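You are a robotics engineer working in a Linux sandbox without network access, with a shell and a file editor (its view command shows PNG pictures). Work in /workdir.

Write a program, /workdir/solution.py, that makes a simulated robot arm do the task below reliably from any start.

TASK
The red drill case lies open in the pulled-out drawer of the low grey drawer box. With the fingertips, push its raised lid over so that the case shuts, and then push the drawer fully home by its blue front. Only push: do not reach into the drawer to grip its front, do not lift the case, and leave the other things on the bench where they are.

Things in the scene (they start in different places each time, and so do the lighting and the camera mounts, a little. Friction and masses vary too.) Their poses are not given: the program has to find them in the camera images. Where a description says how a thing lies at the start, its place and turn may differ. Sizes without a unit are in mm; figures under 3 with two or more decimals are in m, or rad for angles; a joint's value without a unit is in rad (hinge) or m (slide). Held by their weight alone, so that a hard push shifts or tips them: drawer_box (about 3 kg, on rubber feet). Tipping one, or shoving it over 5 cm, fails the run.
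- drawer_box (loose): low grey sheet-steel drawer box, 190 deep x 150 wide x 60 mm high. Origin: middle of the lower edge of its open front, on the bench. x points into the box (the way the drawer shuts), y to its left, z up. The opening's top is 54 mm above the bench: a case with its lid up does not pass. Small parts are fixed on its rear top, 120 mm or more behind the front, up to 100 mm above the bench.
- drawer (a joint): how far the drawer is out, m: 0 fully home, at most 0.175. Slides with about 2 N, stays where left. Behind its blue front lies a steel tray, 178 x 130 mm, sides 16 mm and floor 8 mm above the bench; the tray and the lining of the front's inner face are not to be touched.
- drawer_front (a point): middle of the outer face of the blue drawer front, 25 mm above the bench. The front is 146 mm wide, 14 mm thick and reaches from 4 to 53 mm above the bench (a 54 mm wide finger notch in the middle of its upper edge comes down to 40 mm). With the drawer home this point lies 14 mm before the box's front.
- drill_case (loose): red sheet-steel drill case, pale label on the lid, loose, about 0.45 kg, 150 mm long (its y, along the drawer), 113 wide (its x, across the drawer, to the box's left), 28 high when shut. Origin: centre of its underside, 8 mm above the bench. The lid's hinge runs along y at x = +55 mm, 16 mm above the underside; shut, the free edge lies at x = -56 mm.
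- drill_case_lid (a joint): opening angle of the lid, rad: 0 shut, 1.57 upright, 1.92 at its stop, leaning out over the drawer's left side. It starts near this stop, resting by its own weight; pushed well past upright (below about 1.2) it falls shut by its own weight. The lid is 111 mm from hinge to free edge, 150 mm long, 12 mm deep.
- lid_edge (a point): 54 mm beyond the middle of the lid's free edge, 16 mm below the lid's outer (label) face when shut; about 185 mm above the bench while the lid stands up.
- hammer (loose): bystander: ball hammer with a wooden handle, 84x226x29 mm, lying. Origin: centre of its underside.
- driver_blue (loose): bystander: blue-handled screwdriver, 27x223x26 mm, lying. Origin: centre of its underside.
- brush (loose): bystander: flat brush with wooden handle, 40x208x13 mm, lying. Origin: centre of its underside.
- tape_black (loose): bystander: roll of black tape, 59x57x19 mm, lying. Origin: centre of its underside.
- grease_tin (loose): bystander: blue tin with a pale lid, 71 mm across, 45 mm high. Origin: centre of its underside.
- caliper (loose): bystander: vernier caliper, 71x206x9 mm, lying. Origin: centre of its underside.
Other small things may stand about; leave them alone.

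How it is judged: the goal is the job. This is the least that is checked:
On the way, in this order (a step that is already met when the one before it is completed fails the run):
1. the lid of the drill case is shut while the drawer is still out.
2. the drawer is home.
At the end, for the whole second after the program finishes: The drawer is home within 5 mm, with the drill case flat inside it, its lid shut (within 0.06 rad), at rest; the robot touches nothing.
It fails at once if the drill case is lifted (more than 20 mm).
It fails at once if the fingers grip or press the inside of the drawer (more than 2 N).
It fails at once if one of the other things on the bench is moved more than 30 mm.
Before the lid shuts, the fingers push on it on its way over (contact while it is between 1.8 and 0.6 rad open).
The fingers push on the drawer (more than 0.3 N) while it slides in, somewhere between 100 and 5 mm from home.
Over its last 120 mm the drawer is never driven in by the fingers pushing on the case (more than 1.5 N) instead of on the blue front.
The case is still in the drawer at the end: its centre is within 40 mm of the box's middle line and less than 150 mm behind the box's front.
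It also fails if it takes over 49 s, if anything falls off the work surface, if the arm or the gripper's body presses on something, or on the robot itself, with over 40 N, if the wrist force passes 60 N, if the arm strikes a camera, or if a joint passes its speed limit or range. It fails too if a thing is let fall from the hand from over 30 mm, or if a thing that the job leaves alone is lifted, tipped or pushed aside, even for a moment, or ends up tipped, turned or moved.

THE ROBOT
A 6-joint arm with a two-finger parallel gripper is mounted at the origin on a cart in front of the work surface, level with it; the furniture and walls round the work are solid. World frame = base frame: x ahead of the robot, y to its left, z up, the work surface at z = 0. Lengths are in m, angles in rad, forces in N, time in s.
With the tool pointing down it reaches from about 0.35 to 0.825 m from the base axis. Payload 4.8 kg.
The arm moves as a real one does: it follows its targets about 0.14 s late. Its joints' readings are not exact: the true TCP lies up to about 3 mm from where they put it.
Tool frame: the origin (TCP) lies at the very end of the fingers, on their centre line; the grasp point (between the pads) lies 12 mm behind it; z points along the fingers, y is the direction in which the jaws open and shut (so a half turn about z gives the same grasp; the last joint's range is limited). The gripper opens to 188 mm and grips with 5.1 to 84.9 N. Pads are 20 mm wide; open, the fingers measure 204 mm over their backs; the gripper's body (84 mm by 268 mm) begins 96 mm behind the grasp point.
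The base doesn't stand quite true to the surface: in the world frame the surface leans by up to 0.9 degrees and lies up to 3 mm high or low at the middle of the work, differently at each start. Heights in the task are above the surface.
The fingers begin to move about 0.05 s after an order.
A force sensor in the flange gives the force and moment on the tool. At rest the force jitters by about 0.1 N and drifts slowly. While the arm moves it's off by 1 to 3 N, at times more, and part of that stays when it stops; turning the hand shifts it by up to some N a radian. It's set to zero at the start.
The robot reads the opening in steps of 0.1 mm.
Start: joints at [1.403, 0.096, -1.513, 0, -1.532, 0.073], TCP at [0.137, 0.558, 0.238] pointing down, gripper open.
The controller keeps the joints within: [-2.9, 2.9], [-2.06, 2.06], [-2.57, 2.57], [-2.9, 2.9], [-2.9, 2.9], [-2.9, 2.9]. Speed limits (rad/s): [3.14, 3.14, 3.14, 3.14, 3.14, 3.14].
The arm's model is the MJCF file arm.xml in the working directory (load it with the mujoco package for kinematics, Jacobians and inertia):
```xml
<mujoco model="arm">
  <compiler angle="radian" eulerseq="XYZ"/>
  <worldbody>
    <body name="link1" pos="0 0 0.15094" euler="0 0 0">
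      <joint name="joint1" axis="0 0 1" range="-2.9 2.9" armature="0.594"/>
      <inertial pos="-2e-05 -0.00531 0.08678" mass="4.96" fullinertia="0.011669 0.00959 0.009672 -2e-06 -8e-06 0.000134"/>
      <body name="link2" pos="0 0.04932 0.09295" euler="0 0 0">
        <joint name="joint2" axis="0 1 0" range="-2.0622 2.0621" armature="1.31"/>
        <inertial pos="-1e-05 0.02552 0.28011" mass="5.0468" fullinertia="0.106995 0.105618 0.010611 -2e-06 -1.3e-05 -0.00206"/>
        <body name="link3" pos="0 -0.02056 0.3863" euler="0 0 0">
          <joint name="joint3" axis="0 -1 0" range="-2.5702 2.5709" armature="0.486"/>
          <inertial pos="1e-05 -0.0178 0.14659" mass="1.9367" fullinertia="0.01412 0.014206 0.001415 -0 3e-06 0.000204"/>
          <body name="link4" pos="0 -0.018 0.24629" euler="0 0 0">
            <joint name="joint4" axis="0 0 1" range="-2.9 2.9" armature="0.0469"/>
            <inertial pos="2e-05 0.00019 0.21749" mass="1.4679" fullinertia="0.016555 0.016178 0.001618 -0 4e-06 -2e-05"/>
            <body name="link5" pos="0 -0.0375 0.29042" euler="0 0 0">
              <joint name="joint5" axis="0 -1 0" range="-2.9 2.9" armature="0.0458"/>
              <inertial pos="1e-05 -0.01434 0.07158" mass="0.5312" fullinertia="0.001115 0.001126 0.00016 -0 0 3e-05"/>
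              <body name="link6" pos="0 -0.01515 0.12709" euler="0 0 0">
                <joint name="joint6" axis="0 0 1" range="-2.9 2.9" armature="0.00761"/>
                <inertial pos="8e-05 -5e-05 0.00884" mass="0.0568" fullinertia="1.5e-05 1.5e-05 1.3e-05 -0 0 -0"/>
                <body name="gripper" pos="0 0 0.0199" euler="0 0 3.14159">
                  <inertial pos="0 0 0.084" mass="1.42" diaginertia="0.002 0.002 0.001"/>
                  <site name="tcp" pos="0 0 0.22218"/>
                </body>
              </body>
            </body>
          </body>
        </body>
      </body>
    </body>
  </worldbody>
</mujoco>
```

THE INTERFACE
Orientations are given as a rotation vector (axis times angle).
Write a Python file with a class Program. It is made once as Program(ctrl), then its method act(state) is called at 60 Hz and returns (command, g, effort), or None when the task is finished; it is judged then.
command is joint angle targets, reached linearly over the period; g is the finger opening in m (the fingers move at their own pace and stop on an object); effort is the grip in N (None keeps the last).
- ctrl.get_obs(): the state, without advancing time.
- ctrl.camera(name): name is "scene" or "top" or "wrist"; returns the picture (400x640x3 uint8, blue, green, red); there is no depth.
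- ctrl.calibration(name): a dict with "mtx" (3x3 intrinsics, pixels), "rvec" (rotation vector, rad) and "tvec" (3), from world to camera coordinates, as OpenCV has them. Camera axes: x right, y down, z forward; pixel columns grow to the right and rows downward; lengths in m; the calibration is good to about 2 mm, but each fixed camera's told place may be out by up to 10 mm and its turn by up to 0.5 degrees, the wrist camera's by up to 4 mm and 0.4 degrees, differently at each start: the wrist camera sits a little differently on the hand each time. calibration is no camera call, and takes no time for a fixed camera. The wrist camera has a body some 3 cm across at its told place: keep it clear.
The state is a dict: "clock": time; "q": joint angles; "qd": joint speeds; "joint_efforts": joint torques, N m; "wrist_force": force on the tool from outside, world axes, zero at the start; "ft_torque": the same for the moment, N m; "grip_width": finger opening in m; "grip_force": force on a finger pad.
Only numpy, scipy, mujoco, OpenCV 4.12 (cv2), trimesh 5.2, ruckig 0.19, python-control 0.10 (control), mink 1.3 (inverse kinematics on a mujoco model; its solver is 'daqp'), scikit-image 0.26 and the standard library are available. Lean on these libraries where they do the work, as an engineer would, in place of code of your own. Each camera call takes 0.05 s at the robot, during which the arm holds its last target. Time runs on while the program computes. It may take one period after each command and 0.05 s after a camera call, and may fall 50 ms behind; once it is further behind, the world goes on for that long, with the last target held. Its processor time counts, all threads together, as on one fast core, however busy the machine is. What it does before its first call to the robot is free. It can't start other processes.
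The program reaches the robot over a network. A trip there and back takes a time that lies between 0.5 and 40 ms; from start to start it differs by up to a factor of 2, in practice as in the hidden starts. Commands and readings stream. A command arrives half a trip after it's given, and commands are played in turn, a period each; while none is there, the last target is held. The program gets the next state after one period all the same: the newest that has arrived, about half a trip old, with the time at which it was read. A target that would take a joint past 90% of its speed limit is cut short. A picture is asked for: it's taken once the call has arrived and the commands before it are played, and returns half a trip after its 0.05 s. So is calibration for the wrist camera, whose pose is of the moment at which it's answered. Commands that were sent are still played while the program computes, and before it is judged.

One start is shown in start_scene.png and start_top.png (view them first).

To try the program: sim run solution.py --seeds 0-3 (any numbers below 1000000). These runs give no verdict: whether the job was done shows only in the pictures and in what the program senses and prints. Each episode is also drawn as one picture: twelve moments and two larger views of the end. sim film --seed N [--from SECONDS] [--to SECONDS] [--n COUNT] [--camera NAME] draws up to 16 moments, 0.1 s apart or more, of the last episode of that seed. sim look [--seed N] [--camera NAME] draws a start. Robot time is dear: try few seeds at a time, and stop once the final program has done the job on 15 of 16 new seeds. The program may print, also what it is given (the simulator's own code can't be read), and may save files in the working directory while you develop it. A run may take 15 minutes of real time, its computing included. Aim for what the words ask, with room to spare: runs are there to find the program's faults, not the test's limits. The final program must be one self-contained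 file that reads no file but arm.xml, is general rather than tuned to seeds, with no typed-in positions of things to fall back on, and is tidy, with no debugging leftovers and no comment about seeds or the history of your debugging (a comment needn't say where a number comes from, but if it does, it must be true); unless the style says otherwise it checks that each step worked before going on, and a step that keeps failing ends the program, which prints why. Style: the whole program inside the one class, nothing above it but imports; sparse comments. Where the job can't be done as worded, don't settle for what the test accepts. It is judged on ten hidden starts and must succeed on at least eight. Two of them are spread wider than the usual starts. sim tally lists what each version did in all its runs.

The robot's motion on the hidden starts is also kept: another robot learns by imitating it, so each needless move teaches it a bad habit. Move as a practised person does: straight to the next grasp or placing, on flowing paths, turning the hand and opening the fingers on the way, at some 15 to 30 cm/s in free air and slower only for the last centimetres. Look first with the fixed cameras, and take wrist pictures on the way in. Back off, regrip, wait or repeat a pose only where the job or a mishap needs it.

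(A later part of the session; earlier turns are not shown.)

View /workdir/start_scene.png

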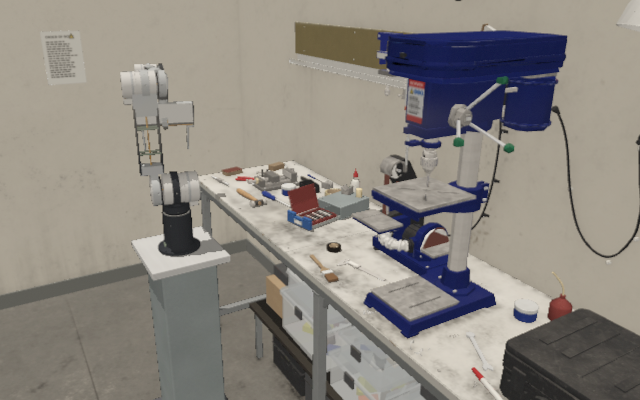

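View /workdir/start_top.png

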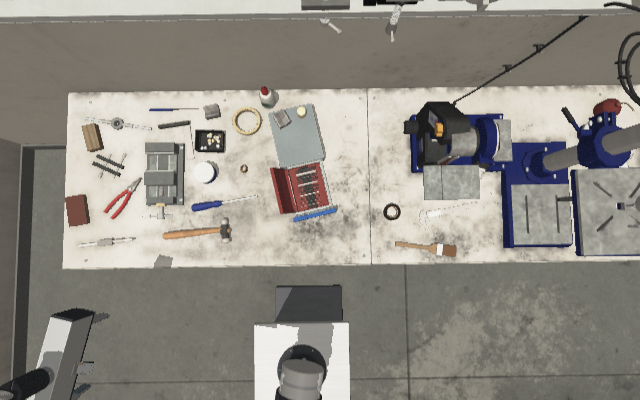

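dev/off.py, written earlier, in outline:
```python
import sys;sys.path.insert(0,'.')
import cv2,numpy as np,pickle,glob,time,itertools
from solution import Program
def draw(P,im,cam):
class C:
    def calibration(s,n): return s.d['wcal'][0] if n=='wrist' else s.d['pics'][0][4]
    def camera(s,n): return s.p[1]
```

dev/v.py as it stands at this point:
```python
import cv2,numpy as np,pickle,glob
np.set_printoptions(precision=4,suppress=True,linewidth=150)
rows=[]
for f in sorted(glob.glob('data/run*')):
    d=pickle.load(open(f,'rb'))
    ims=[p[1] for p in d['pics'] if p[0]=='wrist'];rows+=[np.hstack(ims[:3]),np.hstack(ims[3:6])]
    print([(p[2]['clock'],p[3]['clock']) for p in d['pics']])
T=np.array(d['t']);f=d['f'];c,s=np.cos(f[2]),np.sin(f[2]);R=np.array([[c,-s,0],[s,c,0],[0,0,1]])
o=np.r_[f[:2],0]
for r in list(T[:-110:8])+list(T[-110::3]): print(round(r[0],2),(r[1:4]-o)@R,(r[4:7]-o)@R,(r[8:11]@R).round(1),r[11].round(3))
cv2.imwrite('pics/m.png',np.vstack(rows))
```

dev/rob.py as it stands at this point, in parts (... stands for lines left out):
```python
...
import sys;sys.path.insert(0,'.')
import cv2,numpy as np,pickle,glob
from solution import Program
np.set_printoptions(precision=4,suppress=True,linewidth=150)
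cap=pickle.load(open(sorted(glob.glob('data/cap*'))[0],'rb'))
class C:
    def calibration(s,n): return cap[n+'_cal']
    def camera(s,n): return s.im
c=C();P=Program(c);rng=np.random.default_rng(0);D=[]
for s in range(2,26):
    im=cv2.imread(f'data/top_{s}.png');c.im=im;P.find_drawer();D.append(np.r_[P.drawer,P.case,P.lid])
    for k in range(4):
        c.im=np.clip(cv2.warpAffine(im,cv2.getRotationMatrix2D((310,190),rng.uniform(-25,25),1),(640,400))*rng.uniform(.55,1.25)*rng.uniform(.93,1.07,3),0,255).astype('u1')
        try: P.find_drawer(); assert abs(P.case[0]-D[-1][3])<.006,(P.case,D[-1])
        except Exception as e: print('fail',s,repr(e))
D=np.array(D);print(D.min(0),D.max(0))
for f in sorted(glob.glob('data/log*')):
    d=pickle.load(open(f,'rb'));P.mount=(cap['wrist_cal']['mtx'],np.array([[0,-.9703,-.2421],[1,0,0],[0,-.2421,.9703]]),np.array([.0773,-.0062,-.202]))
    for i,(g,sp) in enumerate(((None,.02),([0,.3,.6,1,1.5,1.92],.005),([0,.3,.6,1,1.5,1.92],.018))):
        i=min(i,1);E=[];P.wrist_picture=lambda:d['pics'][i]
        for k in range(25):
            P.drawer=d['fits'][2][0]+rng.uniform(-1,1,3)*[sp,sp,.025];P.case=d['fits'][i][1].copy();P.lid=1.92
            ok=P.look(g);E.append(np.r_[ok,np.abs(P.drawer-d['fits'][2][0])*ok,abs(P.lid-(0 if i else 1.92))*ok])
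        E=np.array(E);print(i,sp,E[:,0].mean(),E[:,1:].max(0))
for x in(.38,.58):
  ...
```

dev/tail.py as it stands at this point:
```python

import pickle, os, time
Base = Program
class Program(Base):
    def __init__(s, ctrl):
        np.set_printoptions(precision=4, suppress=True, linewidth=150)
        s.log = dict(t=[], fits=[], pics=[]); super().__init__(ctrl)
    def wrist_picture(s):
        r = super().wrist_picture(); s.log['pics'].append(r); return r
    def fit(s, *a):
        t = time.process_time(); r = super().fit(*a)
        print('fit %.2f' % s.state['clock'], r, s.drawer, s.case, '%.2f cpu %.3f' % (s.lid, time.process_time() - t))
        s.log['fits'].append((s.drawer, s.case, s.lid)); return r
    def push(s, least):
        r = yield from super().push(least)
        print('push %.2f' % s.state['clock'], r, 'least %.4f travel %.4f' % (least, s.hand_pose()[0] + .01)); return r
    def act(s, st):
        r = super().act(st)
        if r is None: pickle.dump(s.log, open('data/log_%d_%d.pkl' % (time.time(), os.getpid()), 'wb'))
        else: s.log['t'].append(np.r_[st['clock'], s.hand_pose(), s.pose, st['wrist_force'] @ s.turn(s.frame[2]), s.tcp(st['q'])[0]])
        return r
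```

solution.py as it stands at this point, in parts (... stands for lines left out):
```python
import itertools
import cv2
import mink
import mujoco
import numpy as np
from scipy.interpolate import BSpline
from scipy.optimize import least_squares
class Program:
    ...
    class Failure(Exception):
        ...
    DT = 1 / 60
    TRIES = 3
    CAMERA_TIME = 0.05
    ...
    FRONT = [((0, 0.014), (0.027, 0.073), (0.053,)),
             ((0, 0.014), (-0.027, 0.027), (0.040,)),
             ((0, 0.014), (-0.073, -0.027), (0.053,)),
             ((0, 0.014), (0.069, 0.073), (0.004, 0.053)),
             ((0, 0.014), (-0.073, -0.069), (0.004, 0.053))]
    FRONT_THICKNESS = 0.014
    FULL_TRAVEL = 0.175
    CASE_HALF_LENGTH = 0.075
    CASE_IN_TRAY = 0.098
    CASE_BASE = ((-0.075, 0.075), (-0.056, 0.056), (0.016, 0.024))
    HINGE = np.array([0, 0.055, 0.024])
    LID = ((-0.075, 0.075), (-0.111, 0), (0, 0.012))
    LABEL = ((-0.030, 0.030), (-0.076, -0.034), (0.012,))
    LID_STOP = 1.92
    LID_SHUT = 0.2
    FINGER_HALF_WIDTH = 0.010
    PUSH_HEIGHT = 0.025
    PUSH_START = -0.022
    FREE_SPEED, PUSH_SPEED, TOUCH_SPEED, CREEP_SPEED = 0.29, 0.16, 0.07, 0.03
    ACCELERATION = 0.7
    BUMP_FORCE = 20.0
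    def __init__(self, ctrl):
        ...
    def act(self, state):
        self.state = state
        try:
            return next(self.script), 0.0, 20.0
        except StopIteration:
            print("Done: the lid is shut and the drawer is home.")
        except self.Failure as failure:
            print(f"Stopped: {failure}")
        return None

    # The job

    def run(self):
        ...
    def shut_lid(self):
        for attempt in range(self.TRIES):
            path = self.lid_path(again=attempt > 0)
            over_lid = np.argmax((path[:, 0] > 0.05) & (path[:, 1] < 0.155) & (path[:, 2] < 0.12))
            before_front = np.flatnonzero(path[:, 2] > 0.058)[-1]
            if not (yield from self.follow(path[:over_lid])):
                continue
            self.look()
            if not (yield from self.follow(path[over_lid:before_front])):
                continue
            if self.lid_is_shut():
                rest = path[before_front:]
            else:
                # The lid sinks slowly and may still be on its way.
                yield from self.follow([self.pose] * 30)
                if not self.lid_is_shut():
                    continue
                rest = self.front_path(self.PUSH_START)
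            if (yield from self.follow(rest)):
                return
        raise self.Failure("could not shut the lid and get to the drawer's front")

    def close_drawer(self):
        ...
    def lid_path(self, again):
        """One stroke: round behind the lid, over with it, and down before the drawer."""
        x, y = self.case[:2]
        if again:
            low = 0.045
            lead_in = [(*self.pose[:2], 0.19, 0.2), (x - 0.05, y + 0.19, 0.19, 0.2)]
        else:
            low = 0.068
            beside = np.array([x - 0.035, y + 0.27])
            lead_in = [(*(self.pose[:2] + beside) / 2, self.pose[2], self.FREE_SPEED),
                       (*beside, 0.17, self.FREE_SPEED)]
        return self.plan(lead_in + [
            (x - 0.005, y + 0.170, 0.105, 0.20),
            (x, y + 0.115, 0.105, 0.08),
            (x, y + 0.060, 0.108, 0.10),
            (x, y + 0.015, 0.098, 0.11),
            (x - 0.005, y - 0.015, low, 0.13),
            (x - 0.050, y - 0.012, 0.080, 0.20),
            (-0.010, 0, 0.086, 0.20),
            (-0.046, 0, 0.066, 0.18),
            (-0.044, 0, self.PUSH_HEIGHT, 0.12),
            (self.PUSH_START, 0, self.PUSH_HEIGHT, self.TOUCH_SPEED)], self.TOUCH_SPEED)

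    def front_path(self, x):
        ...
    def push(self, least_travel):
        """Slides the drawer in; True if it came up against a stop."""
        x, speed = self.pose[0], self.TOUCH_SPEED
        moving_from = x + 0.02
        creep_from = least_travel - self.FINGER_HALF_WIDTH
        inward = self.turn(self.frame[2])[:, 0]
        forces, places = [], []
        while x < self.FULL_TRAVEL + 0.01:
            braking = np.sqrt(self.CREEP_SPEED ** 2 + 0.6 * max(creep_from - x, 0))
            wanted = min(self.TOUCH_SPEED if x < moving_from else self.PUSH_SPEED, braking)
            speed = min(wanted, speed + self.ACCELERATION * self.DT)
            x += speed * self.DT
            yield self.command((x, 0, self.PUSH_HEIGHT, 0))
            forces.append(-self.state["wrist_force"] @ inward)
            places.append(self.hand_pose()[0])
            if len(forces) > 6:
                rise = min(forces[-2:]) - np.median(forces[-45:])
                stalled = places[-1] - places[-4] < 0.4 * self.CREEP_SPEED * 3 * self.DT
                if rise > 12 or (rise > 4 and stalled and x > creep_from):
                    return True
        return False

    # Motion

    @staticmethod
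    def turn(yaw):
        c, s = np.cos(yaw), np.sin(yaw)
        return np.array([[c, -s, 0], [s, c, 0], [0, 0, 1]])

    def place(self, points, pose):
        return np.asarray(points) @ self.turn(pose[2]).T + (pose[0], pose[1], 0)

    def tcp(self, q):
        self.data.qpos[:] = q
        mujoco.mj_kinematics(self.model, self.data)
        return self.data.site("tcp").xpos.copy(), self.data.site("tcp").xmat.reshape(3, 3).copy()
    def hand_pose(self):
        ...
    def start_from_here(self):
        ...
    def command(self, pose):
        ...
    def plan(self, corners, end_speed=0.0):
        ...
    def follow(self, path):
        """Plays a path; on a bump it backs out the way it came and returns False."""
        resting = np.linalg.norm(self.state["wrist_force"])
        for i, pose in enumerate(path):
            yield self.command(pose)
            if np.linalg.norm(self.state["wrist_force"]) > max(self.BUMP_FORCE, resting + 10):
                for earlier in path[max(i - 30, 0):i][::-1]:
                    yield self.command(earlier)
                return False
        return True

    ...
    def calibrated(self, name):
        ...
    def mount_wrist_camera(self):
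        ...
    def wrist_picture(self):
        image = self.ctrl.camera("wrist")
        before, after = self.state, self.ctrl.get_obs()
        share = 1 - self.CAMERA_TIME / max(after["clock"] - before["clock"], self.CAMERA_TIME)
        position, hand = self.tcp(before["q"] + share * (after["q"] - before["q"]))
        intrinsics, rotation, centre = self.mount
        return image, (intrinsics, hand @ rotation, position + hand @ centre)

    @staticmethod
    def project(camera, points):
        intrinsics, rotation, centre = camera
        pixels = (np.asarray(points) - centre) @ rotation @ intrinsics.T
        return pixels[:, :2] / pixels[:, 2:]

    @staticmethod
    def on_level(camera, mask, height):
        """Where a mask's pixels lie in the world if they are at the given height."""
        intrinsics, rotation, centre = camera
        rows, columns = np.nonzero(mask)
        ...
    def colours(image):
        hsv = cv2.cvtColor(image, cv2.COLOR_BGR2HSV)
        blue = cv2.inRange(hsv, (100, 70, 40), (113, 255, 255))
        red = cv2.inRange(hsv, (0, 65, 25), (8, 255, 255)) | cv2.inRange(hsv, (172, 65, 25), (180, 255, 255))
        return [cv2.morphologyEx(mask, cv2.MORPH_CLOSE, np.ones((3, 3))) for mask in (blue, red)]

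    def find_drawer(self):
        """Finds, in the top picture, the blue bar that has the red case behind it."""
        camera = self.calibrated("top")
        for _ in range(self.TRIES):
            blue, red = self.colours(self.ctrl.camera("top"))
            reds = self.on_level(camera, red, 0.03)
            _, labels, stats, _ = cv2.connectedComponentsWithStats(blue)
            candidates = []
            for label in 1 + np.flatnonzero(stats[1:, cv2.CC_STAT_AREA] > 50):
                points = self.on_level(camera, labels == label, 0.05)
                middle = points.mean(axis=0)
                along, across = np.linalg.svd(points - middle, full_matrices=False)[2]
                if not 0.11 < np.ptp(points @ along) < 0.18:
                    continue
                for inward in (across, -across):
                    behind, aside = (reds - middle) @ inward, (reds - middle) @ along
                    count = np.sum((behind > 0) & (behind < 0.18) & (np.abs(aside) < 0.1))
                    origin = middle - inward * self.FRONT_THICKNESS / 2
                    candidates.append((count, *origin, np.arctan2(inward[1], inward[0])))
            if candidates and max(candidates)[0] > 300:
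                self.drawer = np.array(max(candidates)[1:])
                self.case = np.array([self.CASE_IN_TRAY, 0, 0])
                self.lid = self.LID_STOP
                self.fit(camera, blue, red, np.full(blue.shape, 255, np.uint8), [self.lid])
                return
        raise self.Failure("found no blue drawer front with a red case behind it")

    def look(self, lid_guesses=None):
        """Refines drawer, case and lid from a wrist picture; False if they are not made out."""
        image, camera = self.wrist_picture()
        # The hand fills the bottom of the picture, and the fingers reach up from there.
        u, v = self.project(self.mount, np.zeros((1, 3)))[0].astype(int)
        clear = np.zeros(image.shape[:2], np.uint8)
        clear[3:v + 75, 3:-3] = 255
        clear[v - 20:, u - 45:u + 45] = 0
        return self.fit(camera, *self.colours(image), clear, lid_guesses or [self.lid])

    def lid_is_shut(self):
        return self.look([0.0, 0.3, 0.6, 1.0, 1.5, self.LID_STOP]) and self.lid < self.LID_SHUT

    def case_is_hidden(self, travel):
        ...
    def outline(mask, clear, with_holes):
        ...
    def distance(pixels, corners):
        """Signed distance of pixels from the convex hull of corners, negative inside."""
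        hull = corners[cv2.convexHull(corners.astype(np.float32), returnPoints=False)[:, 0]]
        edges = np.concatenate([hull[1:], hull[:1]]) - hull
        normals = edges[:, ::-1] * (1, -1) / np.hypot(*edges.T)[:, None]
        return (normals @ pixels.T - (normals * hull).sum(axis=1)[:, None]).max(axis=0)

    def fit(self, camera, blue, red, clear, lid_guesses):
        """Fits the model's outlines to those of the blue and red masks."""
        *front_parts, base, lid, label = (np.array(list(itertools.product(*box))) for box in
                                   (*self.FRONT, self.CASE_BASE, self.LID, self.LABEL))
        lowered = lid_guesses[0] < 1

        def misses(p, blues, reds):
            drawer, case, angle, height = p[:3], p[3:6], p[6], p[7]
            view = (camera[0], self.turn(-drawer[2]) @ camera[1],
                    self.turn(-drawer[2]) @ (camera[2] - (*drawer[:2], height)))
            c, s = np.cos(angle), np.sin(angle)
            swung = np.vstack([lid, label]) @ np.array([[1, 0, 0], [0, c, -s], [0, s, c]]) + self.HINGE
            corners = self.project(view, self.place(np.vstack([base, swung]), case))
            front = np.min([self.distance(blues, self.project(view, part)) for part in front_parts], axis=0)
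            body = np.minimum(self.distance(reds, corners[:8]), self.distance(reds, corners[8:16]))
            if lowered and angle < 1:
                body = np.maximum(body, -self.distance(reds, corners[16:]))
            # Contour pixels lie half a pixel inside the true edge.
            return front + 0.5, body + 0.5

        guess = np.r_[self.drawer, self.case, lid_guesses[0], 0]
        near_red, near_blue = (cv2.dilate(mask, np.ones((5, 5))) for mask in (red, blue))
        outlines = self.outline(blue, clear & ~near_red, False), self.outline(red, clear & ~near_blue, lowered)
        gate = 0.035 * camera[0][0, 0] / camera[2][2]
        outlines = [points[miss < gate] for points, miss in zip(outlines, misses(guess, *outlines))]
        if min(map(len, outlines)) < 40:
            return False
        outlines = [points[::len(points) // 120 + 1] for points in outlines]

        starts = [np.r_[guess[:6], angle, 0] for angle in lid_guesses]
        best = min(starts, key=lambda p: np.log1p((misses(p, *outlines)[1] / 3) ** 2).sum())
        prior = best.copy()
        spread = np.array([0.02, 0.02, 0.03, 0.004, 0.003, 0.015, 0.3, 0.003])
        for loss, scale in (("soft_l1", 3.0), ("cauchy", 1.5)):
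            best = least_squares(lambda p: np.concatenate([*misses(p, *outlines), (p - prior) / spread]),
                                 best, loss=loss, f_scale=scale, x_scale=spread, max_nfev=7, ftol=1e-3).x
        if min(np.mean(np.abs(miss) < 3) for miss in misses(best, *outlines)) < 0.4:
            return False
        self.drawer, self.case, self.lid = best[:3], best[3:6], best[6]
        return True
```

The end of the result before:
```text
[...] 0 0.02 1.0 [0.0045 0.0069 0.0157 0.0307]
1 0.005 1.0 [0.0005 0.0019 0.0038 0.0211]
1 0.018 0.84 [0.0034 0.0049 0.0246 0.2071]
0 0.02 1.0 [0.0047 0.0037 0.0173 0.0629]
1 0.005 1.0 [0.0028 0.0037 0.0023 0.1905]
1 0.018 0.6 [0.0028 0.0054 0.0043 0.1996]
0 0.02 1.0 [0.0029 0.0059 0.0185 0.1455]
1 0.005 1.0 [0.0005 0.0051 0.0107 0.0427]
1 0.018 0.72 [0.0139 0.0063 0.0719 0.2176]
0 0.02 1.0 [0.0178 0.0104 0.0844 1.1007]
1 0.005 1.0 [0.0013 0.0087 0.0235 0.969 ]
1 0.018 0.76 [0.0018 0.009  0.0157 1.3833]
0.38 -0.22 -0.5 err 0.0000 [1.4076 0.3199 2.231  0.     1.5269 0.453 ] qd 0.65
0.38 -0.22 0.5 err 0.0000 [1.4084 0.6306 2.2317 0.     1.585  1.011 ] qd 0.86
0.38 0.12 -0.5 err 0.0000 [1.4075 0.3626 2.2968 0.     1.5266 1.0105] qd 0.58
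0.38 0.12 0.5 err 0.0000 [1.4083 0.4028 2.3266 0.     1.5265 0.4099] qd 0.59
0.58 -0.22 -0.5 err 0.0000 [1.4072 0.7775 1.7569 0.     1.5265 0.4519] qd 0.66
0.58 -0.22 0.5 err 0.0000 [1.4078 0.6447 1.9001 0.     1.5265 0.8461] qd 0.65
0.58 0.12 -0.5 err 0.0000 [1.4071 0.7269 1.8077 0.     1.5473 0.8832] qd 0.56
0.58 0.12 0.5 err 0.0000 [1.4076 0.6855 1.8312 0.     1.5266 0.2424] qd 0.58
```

```bash
cd /workdir; python - <<'E'
s=open('solution.py').read()
s=s.replace('''        for loss, scale in (("soft_l1", 3.0), ("cauchy", 1.5)):
            best = least_squares(lambda p: np.concatenate([*misses(p, *outlines), (p - prior) / spread]),
                                 best, loss=loss, f_scale=scale, x_scale=spread, max_nfev=7, ftol=1e-3).x
''','''        for scale in (12.0, 4.0, 1.5):
            best = least_squares(lambda p: np.concatenate([*misses(p, *outlines), (p - prior) * scale / spread]),
                                 best, loss=self.reweighted_cauchy, f_scale=scale, x_scale=spread,
                                 max_nfev=5, ftol=1e-3).x
''')
s=s.replace('''    def fit(self''','''    @staticmethod
    def reweighted_cauchy(z):
        """Cauchy loss without its curvature term, which converges from further away."""
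        return np.array([np.log1p(z), 1 / (1 + z), np.zeros_like(z)])

    def fit(self''')
open('solution.py','w').write(s)
E
OPENBLAS_NUM_THREADS=1 python dev/rob.py | grep -v err; python - <<'E'
import cv2,numpy as np,pickle,glob
from solution import Program as P
o=[]
for f in sorted(glob.glob('data/log*')):
    d=pickle.load(open(f,'rb'));r=[]
    for im,_ in d['pics']:
        b,rd=P.colours(im);im=im.copy()
        for m,c in((b,(0,255,255)),(rd,(0,255,0))): cv2.drawContours(im,cv2.findContours(m,cv2.RETR_LIST,1)[0],-1,c)
        r.append(im)
    o.append(np.hstack(r))
cv2.imwrite('pics/m.png',np.vstack(o))
E
```

View /workdir/pics/m.png

```text
fail 6 Failure('found no blue drawer front with a red case behind it')
fail 21 Failure('found no blue drawer front with a red case behind it')
[ 0.4006 -0.1598 -0.2702  0.091  -0.0008 -0.0108  1.8634] [0.513  0.0916 0.1773 0.1033 0.0015 0.0039 1.9424]
0 0.02 1.0 [0.0085 0.0091 0.028  0.1069]
1 0.005 1.0 [0.0001 0.0001 0.0003 0.0192]
1 0.018 0.88 [0.0023 0.002  0.0356 0.9981]
0 0.02 0.88 [0.0078 0.0081 0.0184 0.1021]
1 0.005 1.0 [0.0002 0.0003 0.0008 0.0084]
1 0.018 0.68 [0.0062 0.0022 0.0031 0.8197]
0 0.02 1.0 [0.0041 0.0068 0.0274 0.0855]
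1 0.005 1.0 [0.     0.     0.0005 0.0167]
1 0.018 0.64 [0.0018 0.0006 0.0015 0.9652]
0 0.02 1.0 [0.0172 0.0131 0.0807 0.1605]
1 0.005 1.0 [0.0016 0.0007 0.0009 0.976 ]
1 0.018 0.64 [0.0022 0.004  0.0159 0.5463]
```

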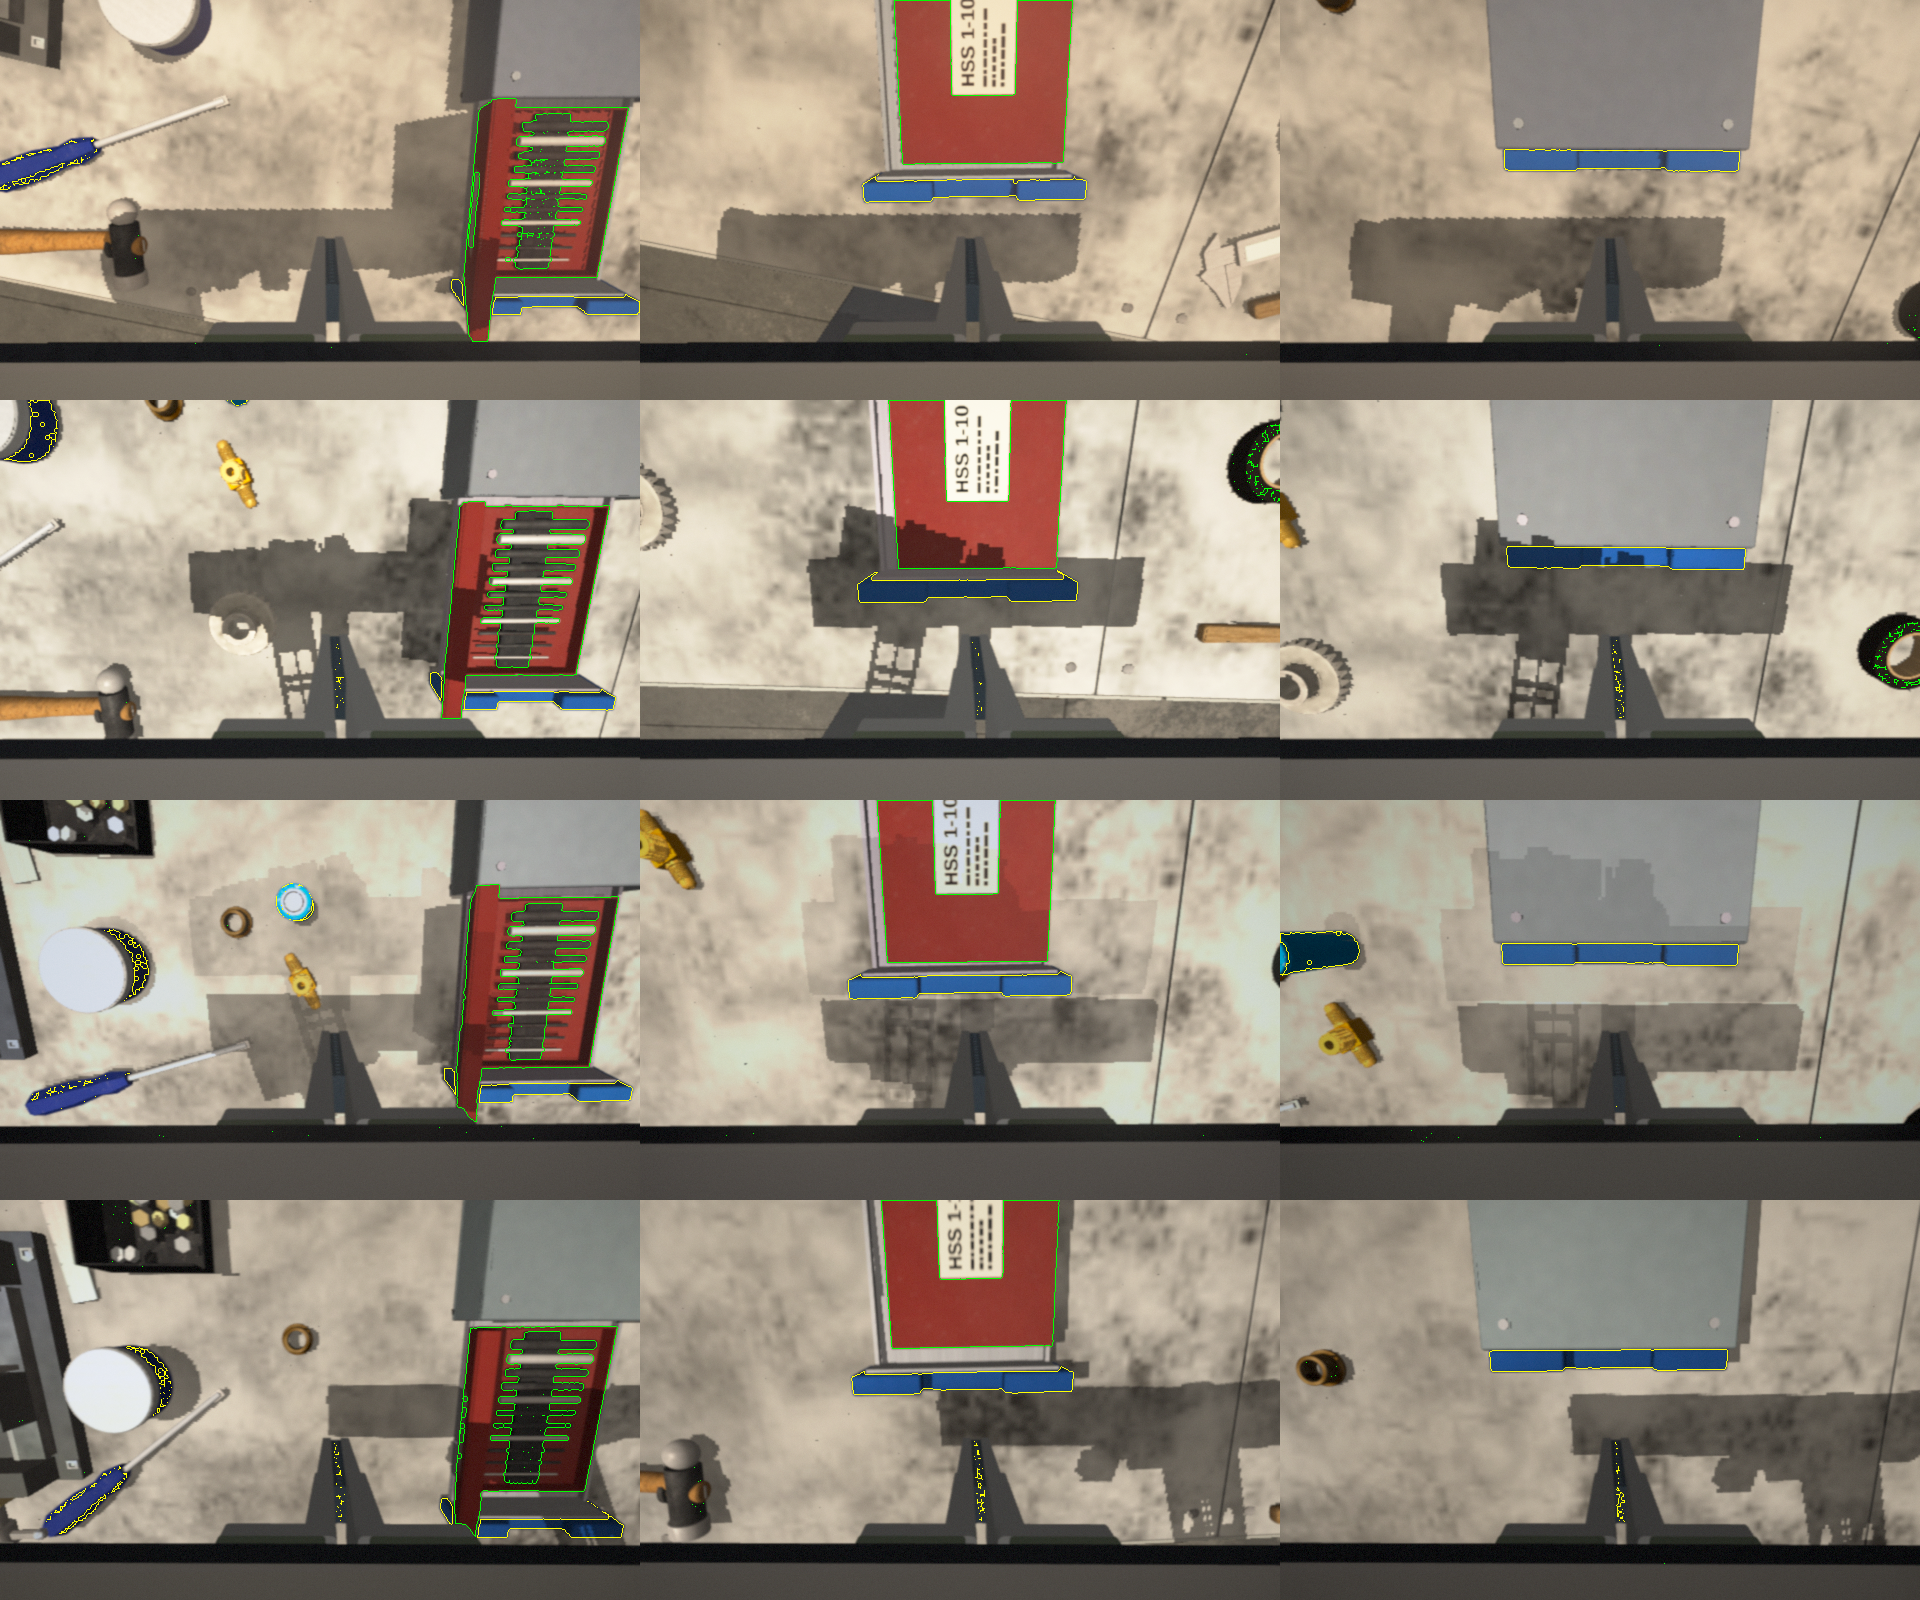

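```bash
cd /workdir; python - <<'E'
s=open('solution.py').read()
def R(a,b):
    global s
    assert a in s,a
    s=s.replace(a,b)
R("            self.look()\n","            self.look(self.LID_STOP)\n")
R('''                self.lid = self.LID_STOP
                self.fit(camera, blue, red, np.full(blue.shape, 255, np.uint8), [self.lid])
''','''                self.fit(camera, blue, red, np.full(blue.shape, 255, np.uint8), self.LID_STOP)
''')
R('''    def look(self, lid_guesses=None):
        """Refines drawer, case and lid from a wrist picture; False if they are not made out."""
''','''    def look(self, lid_guess):
''')
R("clear, lid_guesses or [self.lid])","clear, lid_guess)")
R('''        return self.look([0.0, 0.3, 0.6, 1.0, 1.5, self.LID_STOP]) and self.lid < self.LID_SHUT
''','''        angle = self.look(0.0)
        return angle is not None and abs(angle) < self.LID_SHUT
''')
R('''clear, lid_guesses):
        """Fits the model's outlines to those of the blue and red masks."""''','''clear, lid_guess):
        """Refines drawer and case on the masks' outlines; the lid's angle, or None if no match."""''')
R("lid_guesses[0] < 1","lid_guess < 1")
R("lid_guesses[0], 0]","lid_guess, 0]")
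R('''< 40:
            return False''','''< 40:
            return None''')
R('''        starts = [np.r_[guess[:6], angle, 0] for angle in lid_guesses]
        best = min(starts, key=lambda p: np.log1p((misses(p, *outlines)[1] / 3) ** 2).sum())
        prior = best.copy()
''','''        best = guess
''')
R("(p - prior)","(p - guess)")
R("0.015, 0.3, 0.003","0.015, 0.1, 0.003")
R('''< 0.4:
            return False
        self.drawer, self.case, self.lid = best[:3], best[3:6], best[6]
        return True''','''< 0.6:
            return None
        self.drawer, self.case = best[:3], best[3:6]
        return best[6]''')
R("            if lowered and angle < 1:","            if lowered:")
R("        x, y = self.case[:2]\n","        x, y = self.case[0] - 0.015, self.case[1]\n")
R("(x - 0.050, y - 0.012, 0.080, 0.20)","(x - 0.045, y - 0.012, 0.080, 0.19)")
open('solution.py','w').write(s)
t=open('dev/rob.py').read()
t=t.replace(",P.lid])",",0])").replace("(None,.02),([0,.3,.6,1,1.5,1.92],.005),([0,.3,.6,1,1.5,1.92],.018)","(1.92,.02),(0,.005),(0,.018)").replace("ok=P.look(g);","a=P.look(g);ok=a is not None;P.lid=a or 0;")
t=t.replace("print('fail',s,repr(e))","print('fail',s,repr(e));cv2.imwrite(f'data/bad{s}.png',c.im)")
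open('dev/rob.py','w').write(t)
t=open('dev/tail.py').read()
t=t.replace("r, s.drawer, s.case, '%.2f cpu %.3f' % (s.lid, time","None if r is None else round(r,2), s.drawer, s.case, 'cpu %.3f' % (time").replace("s.case, s.lid)","s.case, r)")
open('dev/tail.py','w').write(t)
E
OPENBLAS_NUM_THREADS=1 python dev/rob.py | grep -v err; python - <<'E'
import cv2,numpy as np,glob
from solution import Program as P
o=[]
for f in glob.glob('data/bad*'):
    im=cv2.imread(f)[100:280,220:420];b,r=P.colours(im);m=im//3;m[b>0]=(255,128,0);m[r>0]=(0,0,255);o.append(np.hstack([im,m]))
cv2.imwrite('pics/m.png',cv2.resize(np.vstack(o),None,fx=3,fy=3))
E
```

View /workdir/pics/m.png

```text
fail 6 Failure('found no blue drawer front with a red case behind it')
fail 21 Failure('found no blue drawer front with a red case behind it')
[ 0.4004 -0.1598 -0.2702  0.091  -0.0007 -0.0115  0.    ] [0.513  0.0916 0.1773 0.1033 0.0015 0.0035 0.    ]
0 0.02 0.8 [0.0025 0.0056 0.006  0.0066]
1 0.005 1.0 [0.     0.0001 0.0003 0.0187]
1 0.018 0.88 [0.0013 0.0015 0.0271 0.0361]
0 0.02 0.8 [0.0049 0.0082 0.0098 0.1007]
1 0.005 1.0 [0.0001 0.0001 0.0008 0.0048]
1 0.018 0.92 [0.0009 0.0018 0.0018 0.0406]
0 0.02 0.92 [0.0014 0.0029 0.0274 0.0077]
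1 0.005 1.0 [0.     0.     0.0005 0.0163]
1 0.018 0.8 [0.0004 0.0001 0.0059 0.018 ]
0 0.02 0.88 [0.01   0.007  0.0807 0.1576]
1 0.005 1.0 [0.0001 0.0006 0.0005 0.0045]
1 0.018 0.68 [0.0005 0.0045 0.0135 0.033 ]
```

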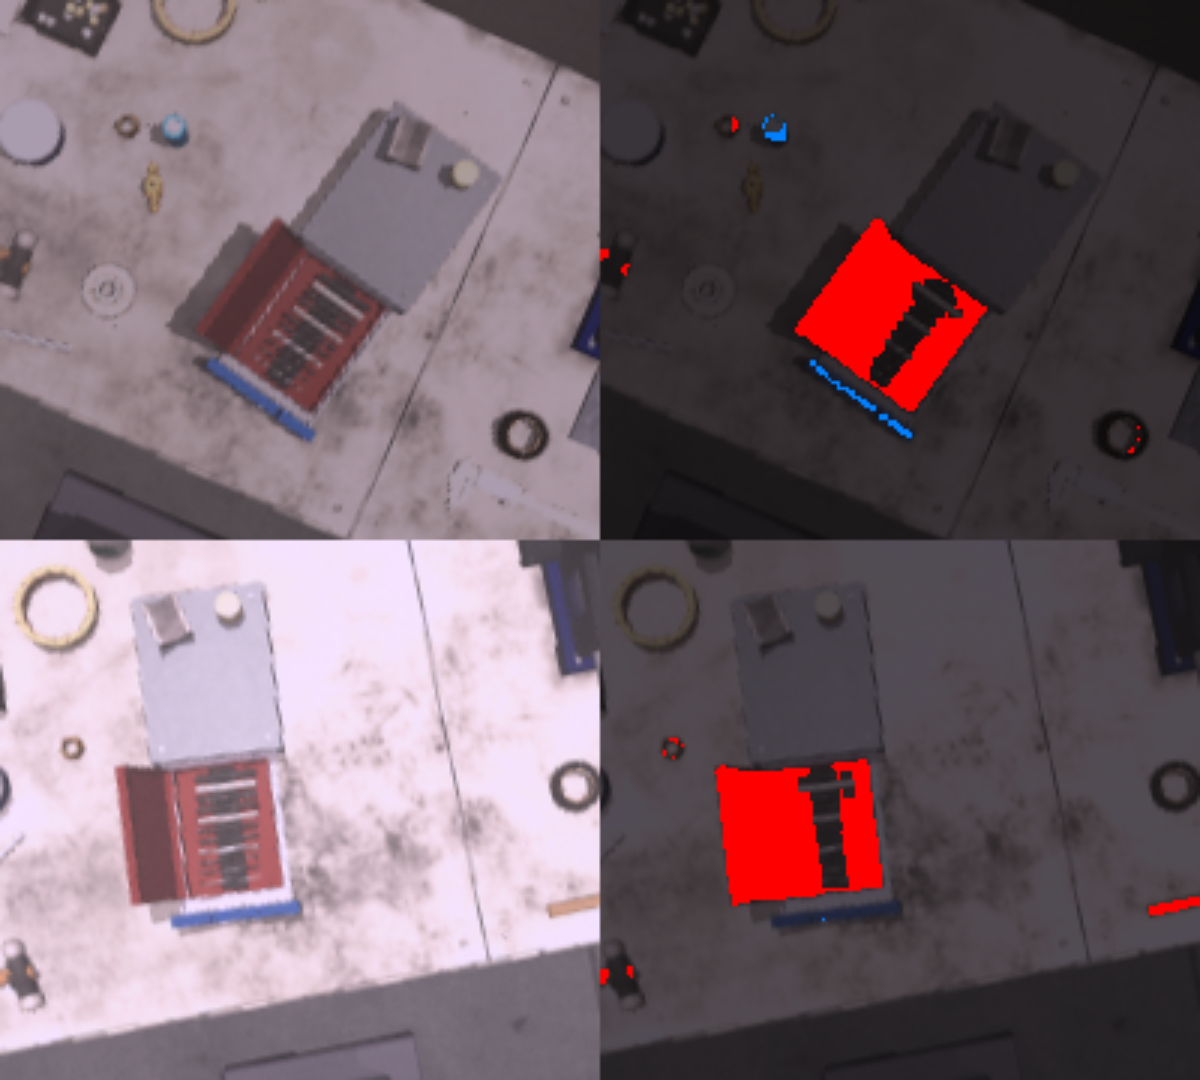

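```bash
cd /workdir; python - <<'E'
s=open('solution.py').read()
def R(a,b):
    global s
    assert a in s,a
    s=s.replace(a,b)
R('''        hsv = cv2.cvtColor(image, cv2.COLOR_BGR2HSV)
''','''        """Blue and red masks, with the lighting's tint taken out."""
        samples = image[::8, ::8].reshape(-1, 3) + 1.0
        tint = np.median(samples / samples.mean(axis=1, keepdims=True), axis=0)
        hsv = cv2.cvtColor(cv2.transform(image, np.diag(1 / tint)), cv2.COLOR_BGR2HSV)
''')
R("(100, 70, 40), (113, 255, 255)","(100, 85, 40), (114, 255, 255)")
R("(172, 65, 25)","(168, 65, 25)")
R("0.11 < np.ptp","0.12 < np.ptp")
R('''        best = guess
''','''        shifts = itertools.product(np.linspace(-0.018, 0.018, 5), repeat=2)
        best = min((guess + np.pad(shift, (0, 6)) for shift in shifts),
                   key=lambda p: np.log1p((np.concatenate(misses(p, *outlines)) / 6) ** 2).sum())
''')
R("(12.0, 4.0, 1.5)","(5.0, 1.5)")
R("max_nfev=5","max_nfev=6")
open('solution.py','w').write(s)
E
OPENBLAS_NUM_THREADS=1 python dev/rob.py | grep -v err; OPENBLAS_NUM_THREADS=1 python - <<'E'
import cv2,numpy as np,glob,pickle,sys
from solution import Program
P=Program(None)
ims=[cv2.imread(f'data/top_{s}.png') for s in range(2,26)]+[p[0] for f in sorted(glob.glob('data/log*')) for p in pickle.load(open(f,'rb'))['pics']]
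o=[]
for im in ims[:3]+ims[24:]:
    b,r=P.colours(im);im=im.copy()
    for m,c in((b,(0,255,255)),(r,(0,255,0))): cv2.drawContours(im,cv2.findContours(m,cv2.RETR_LIST,1)[0],-1,c)
    o.append(im)
cv2.imwrite('pics/m.png',np.vstack([np.hstack(o[i:i+3]) for i in range(0,15,3)]))
# partly open lids must not read as shut
sys.path.insert(0,'dev');from off import C
for f in sorted(glob.glob('data/run*')):
    c=C();c.d=d=pickle.load(open(f,'rb'));P=Program(c);c.p=d['pics'][0];P.find_drawer();c.o={'q':d['wcal'][1]};P.mount_wrist_camera()
    for i,g in((2,1.92),(2,0),(3,0),(4,0)):
        c.p=d['pics'][i];P.state=c.p[2];c.o=c.p[3];print(i,g,P.look(g))
E
```

View /workdir/pics/m.png

```text
[ 0.4005 -0.1597 -0.2689  0.0919 -0.0011 -0.009   0.    ] [0.5127 0.0917 0.1769 0.104  0.0025 0.0066 0.    ]
0 0.02 1.0 [0.0007 0.0031 0.0165 0.0021]
1 0.005 1.0 [0.0003 0.0002 0.0053 0.0276]
1 0.018 1.0 [0.0003 0.0002 0.0045 0.0274]
0 0.02 1.0 [0.0023 0.0015 0.0074 0.0024]
1 0.005 1.0 [0.0005 0.0018 0.0023 0.0366]
1 0.018 1.0 [0.0005 0.0016 0.0024 0.0343]
0 0.02 1.0 [0.0004 0.003  0.0093 0.0125]
1 0.005 1.0 [0.0001 0.0009 0.0015 0.0319]
1 0.018 1.0 [0.0001 0.0009 0.0016 0.0318]
0 0.02 1.0 [0.0036 0.0041 0.0101 0.0017]
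1 0.005 1.0 [0.0003 0.0062 0.003  0.0471]
1 0.018 1.0 [0.0003 0.0048 0.0031 0.0408]
2 1.92 1.909128521605658
2 0 None
3 0 0.48000066486674975
4 0 0.04565846579873762
2 1.92 1.9239764607905296
2 0 None
3 0 0.6620900125695299
4 0 0.307096511712701
```

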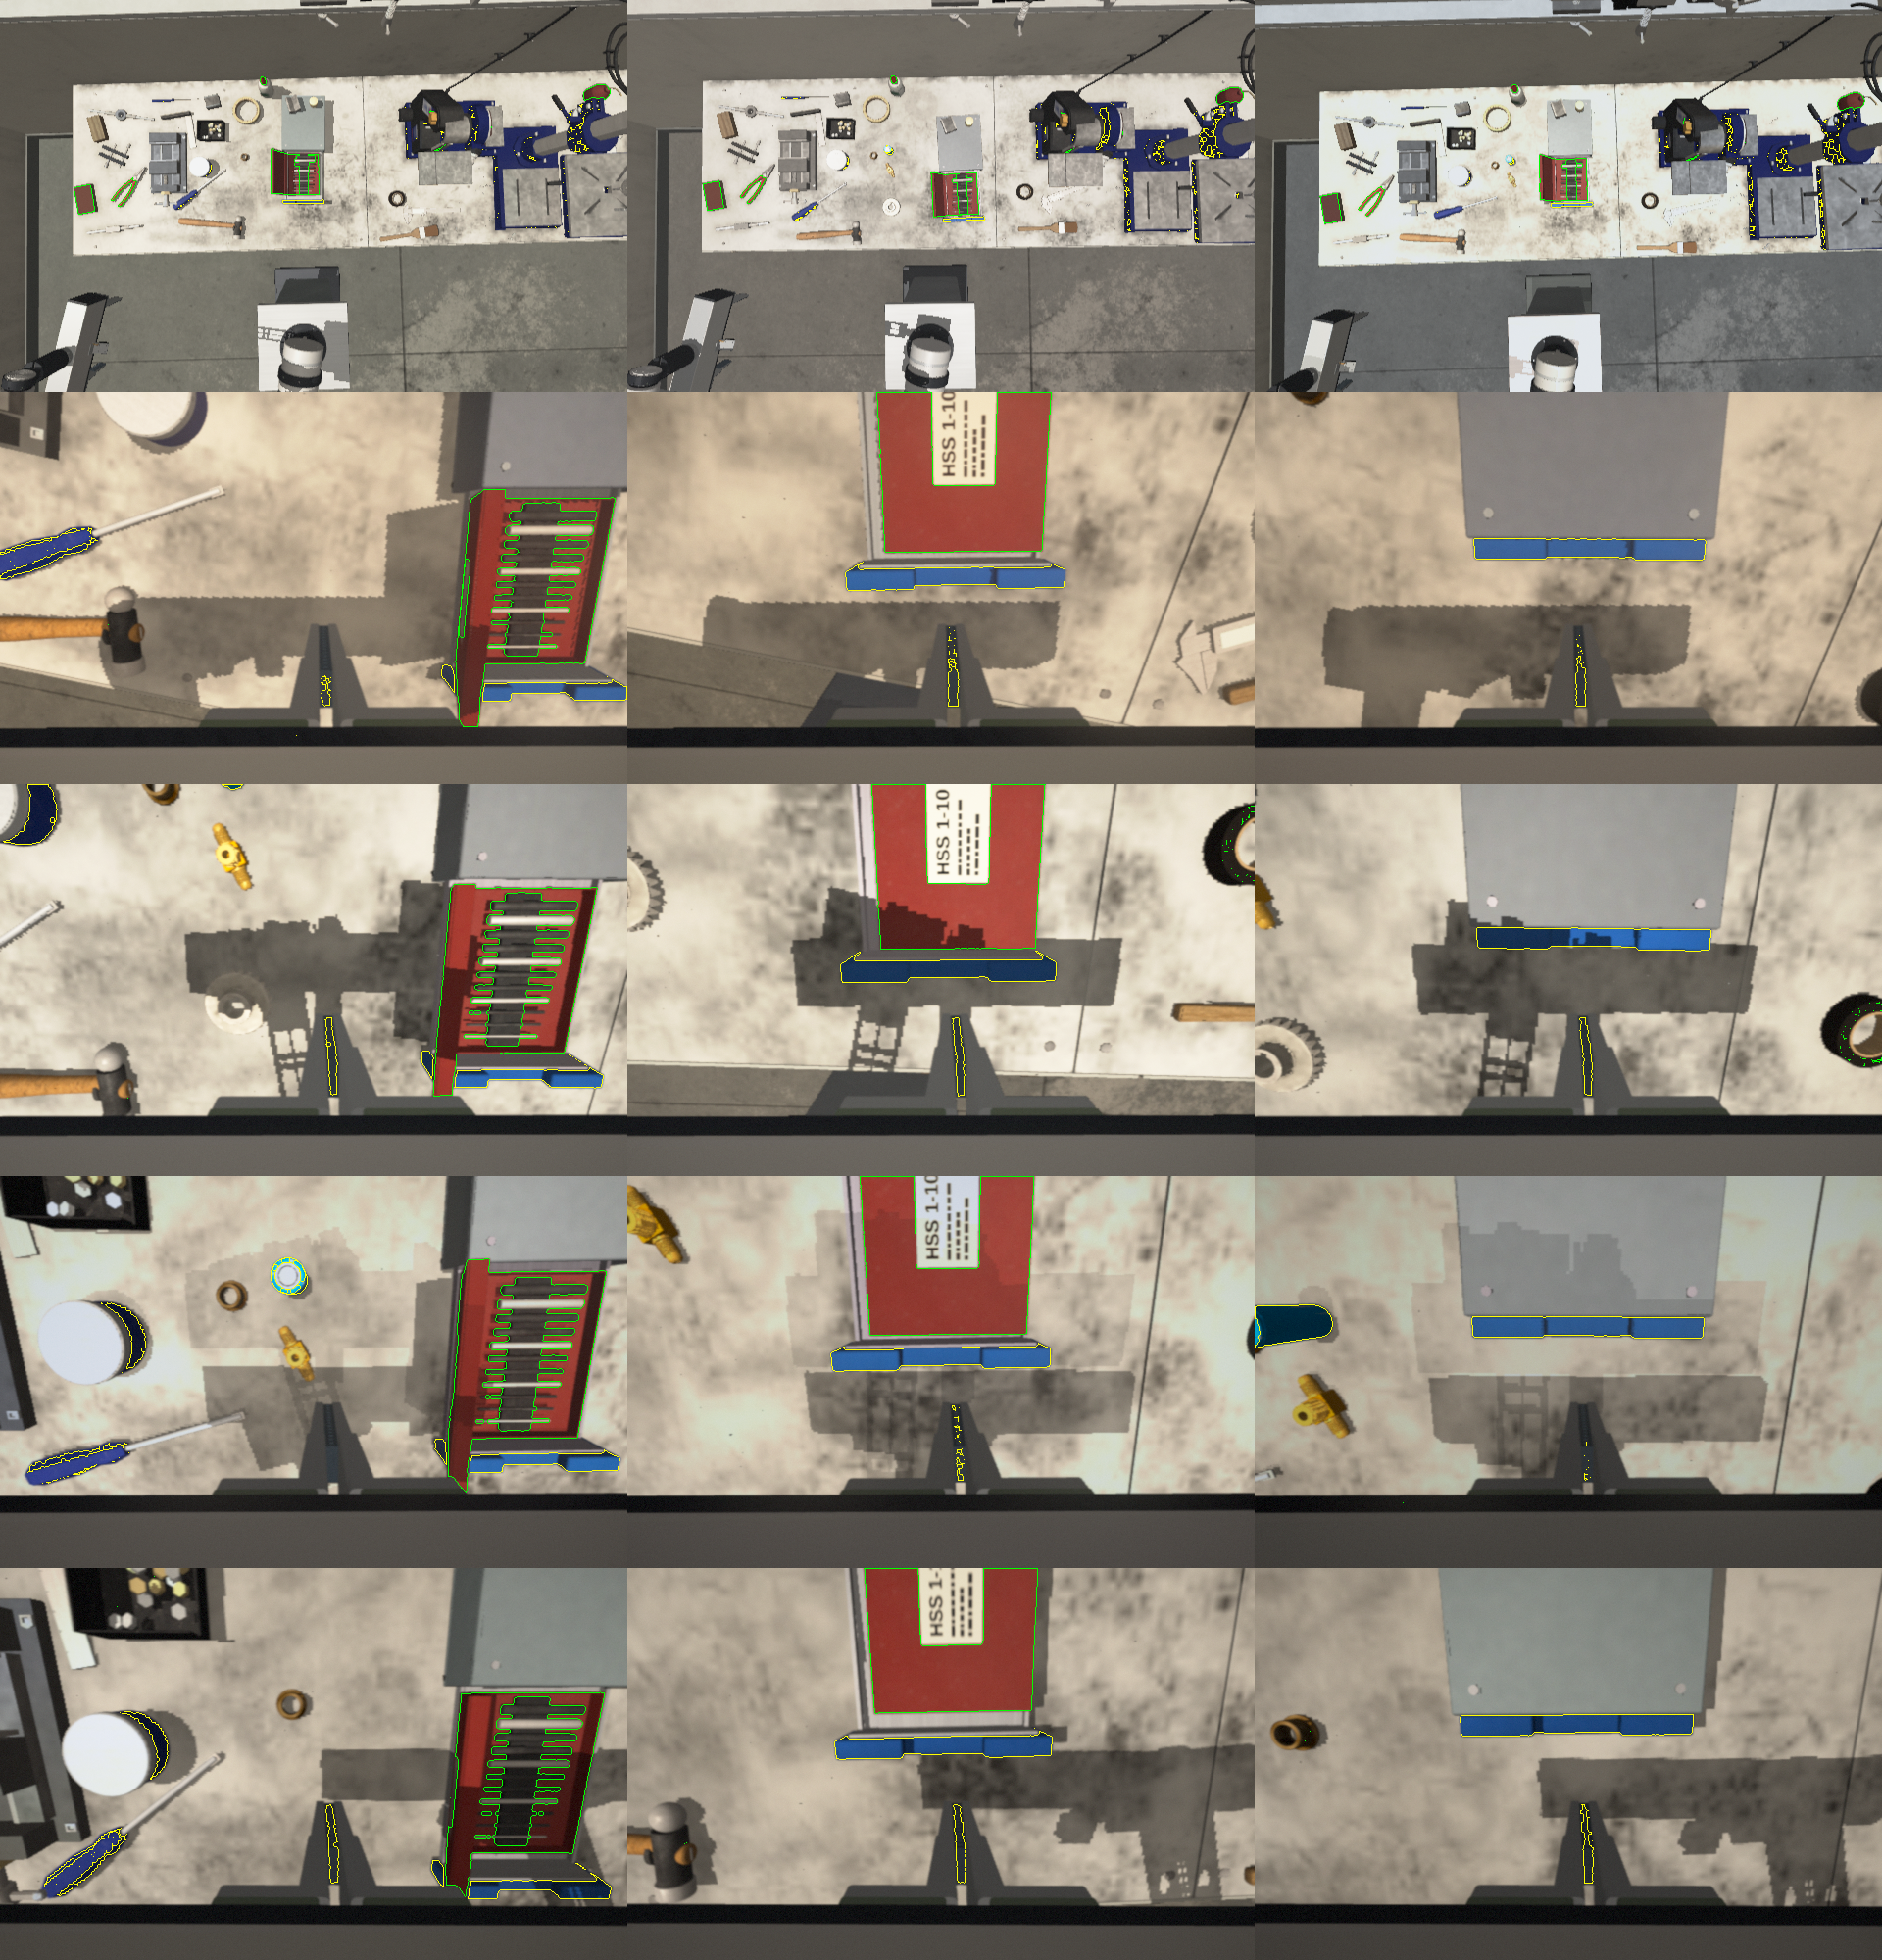

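```bash
cd /workdir; python - <<'E'
import cv2,numpy as np,glob,pickle
for f in sorted(glob.glob('data/log*')):
    im=pickle.load(open(f,'rb'))['pics'][2][0];sm=im[::8,::8].reshape(-1,3)+1.;t=np.median(sm/sm.mean(1,keepdims=True),0)
    print([cv2.cvtColor(cv2.transform(im,np.diag(t**-k)),cv2.COLOR_BGR2HSV)[60:100,280:360].mean((0,1)).round() for k in(0,.5,1)])
E
sed -i 's/np.diag(1 \/ tint)/np.diag(tint ** -0.5)/; s/with the lighting.s tint taken out/with the lighting'"'"'s tint halved/; s/(100, 85, 40)/(100, 80, 40)/' solution.py
OPENBLAS_NUM_THREADS=1 python dev/rob.py | grep -v err
cat solution.py dev/tail.py > dev/fault.py; cat >> dev/fault.py <<'E'
Logged = Program
class Program(Logged):
    first = True
    def lid_path(s, again):
        p = super().lid_path(again)
        if not again: p[:, 2] += 0.05 * np.clip((p[:, 0] + .04) / .04, 0, 1) * np.clip((.15 - p[:, 1]) / .03, 0, 1)
        return p
    def push(s, least):
        if s.first:
            s.first = False
            for x in np.linspace(s.pose[0], .08, 70): yield s.command((x, 0, .025, 0))
            yield from s.follow([s.pose] * 10)
            return True
        return (yield from super().push(least))
E
sim run dev/fault.py --seeds 5
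```

```text
[array([ 11.,  16., 133.]), array([117.,  15., 134.]), array([110.,  43., 144.])]
[array([ 24.,   9., 168.]), array([106.,   9., 169.]), array([108.,  27., 176.])]
[array([ 58.,   4., 135.]), array([106.,  15., 138.]), array([109.,  30., 143.])]
[array([ 56.,  11., 142.]), array([ 93.,  19., 142.]), array([102.,  38., 149.])]
fail 25 AssertionError((array([0.0979, 0.0019, 0.0016]), array([ 0.4991, -0.0445, -0.1007,  0.0911,  0.0009,  0.0002,  0.    ])))
[ 0.4006 -0.1598 -0.2702  0.0911 -0.0011 -0.0082  0.    ] [0.5127 0.0915 0.1758 0.1036 0.0014 0.0041 0.    ]
0 0.02 1.0 [0.0016 0.0021 0.0031 0.0007]
1 0.005 1.0 [0.0002 0.0004 0.0019 0.0134]
1 0.018 1.0 [0.0002 0.0002 0.0012 0.0104]
0 0.02 1.0 [0.0022 0.0015 0.0074 0.0024]
1 0.005 1.0 [0.0009 0.0026 0.0007 0.0454]
1 0.018 1.0 [0.001  0.0027 0.0007 0.0471]
0 0.02 1.0 [0.0003 0.0034 0.0097 0.0102]
1 0.005 1.0 [0.0002 0.002  0.0009 0.0331]
1 0.018 1.0 [0.0002 0.0014 0.0009 0.0332]
0 0.02 1.0 [0.0038 0.0041 0.0236 0.0014]
1 0.005 1.0 [0.0003 0.0064 0.0018 0.042 ]
1 0.018 1.0 [0.0003 0.0049 0.0024 0.0359]
seed 5: ran (16.12 s)
  peaks (forces smoothed over 0.04 s; joint_speed as a share of its limit): {'wrist_N': 14.35, 'joint_speed': 0.22}
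  printed:
    fit 0.00 1.9 [ 0.4342  0.0075 -0.1197] [ 0.0937  0.0004 -0.0036] cpu 0.027
    fit 2.49 1.91 [ 0.4354  0.002  -0.1128] [ 0.0968 -0.0008 -0.0072] cpu 0.031
    fit 4.88 None [ 0.4354  0.002  -0.1128] [ 0.0968 -0.0008 -0.0072] cpu 0.027
    fit 5.43 None [ 0.4354  0.002  -0.1128] [ 0.0968 -0.0008 -0.0072] cpu 0.032
    fit 7.32 1.9 [ 0.4388  0.0059 -0.1115] [ 0.0935 -0.0006 -0.0061] cpu 0.034
    fit 9.85 -0.02 [ 0.4384  0.0041 -0.1044] [ 0.0948 -0.0062 -0.004 ] cpu 0.032
    push 14.11 True least 0.1558 travel 0.1580
    Done: the lid is shut and the drawer is home.
seed 5 drawn, picture: /workdir/pics/film_9_5.png
1 run
```

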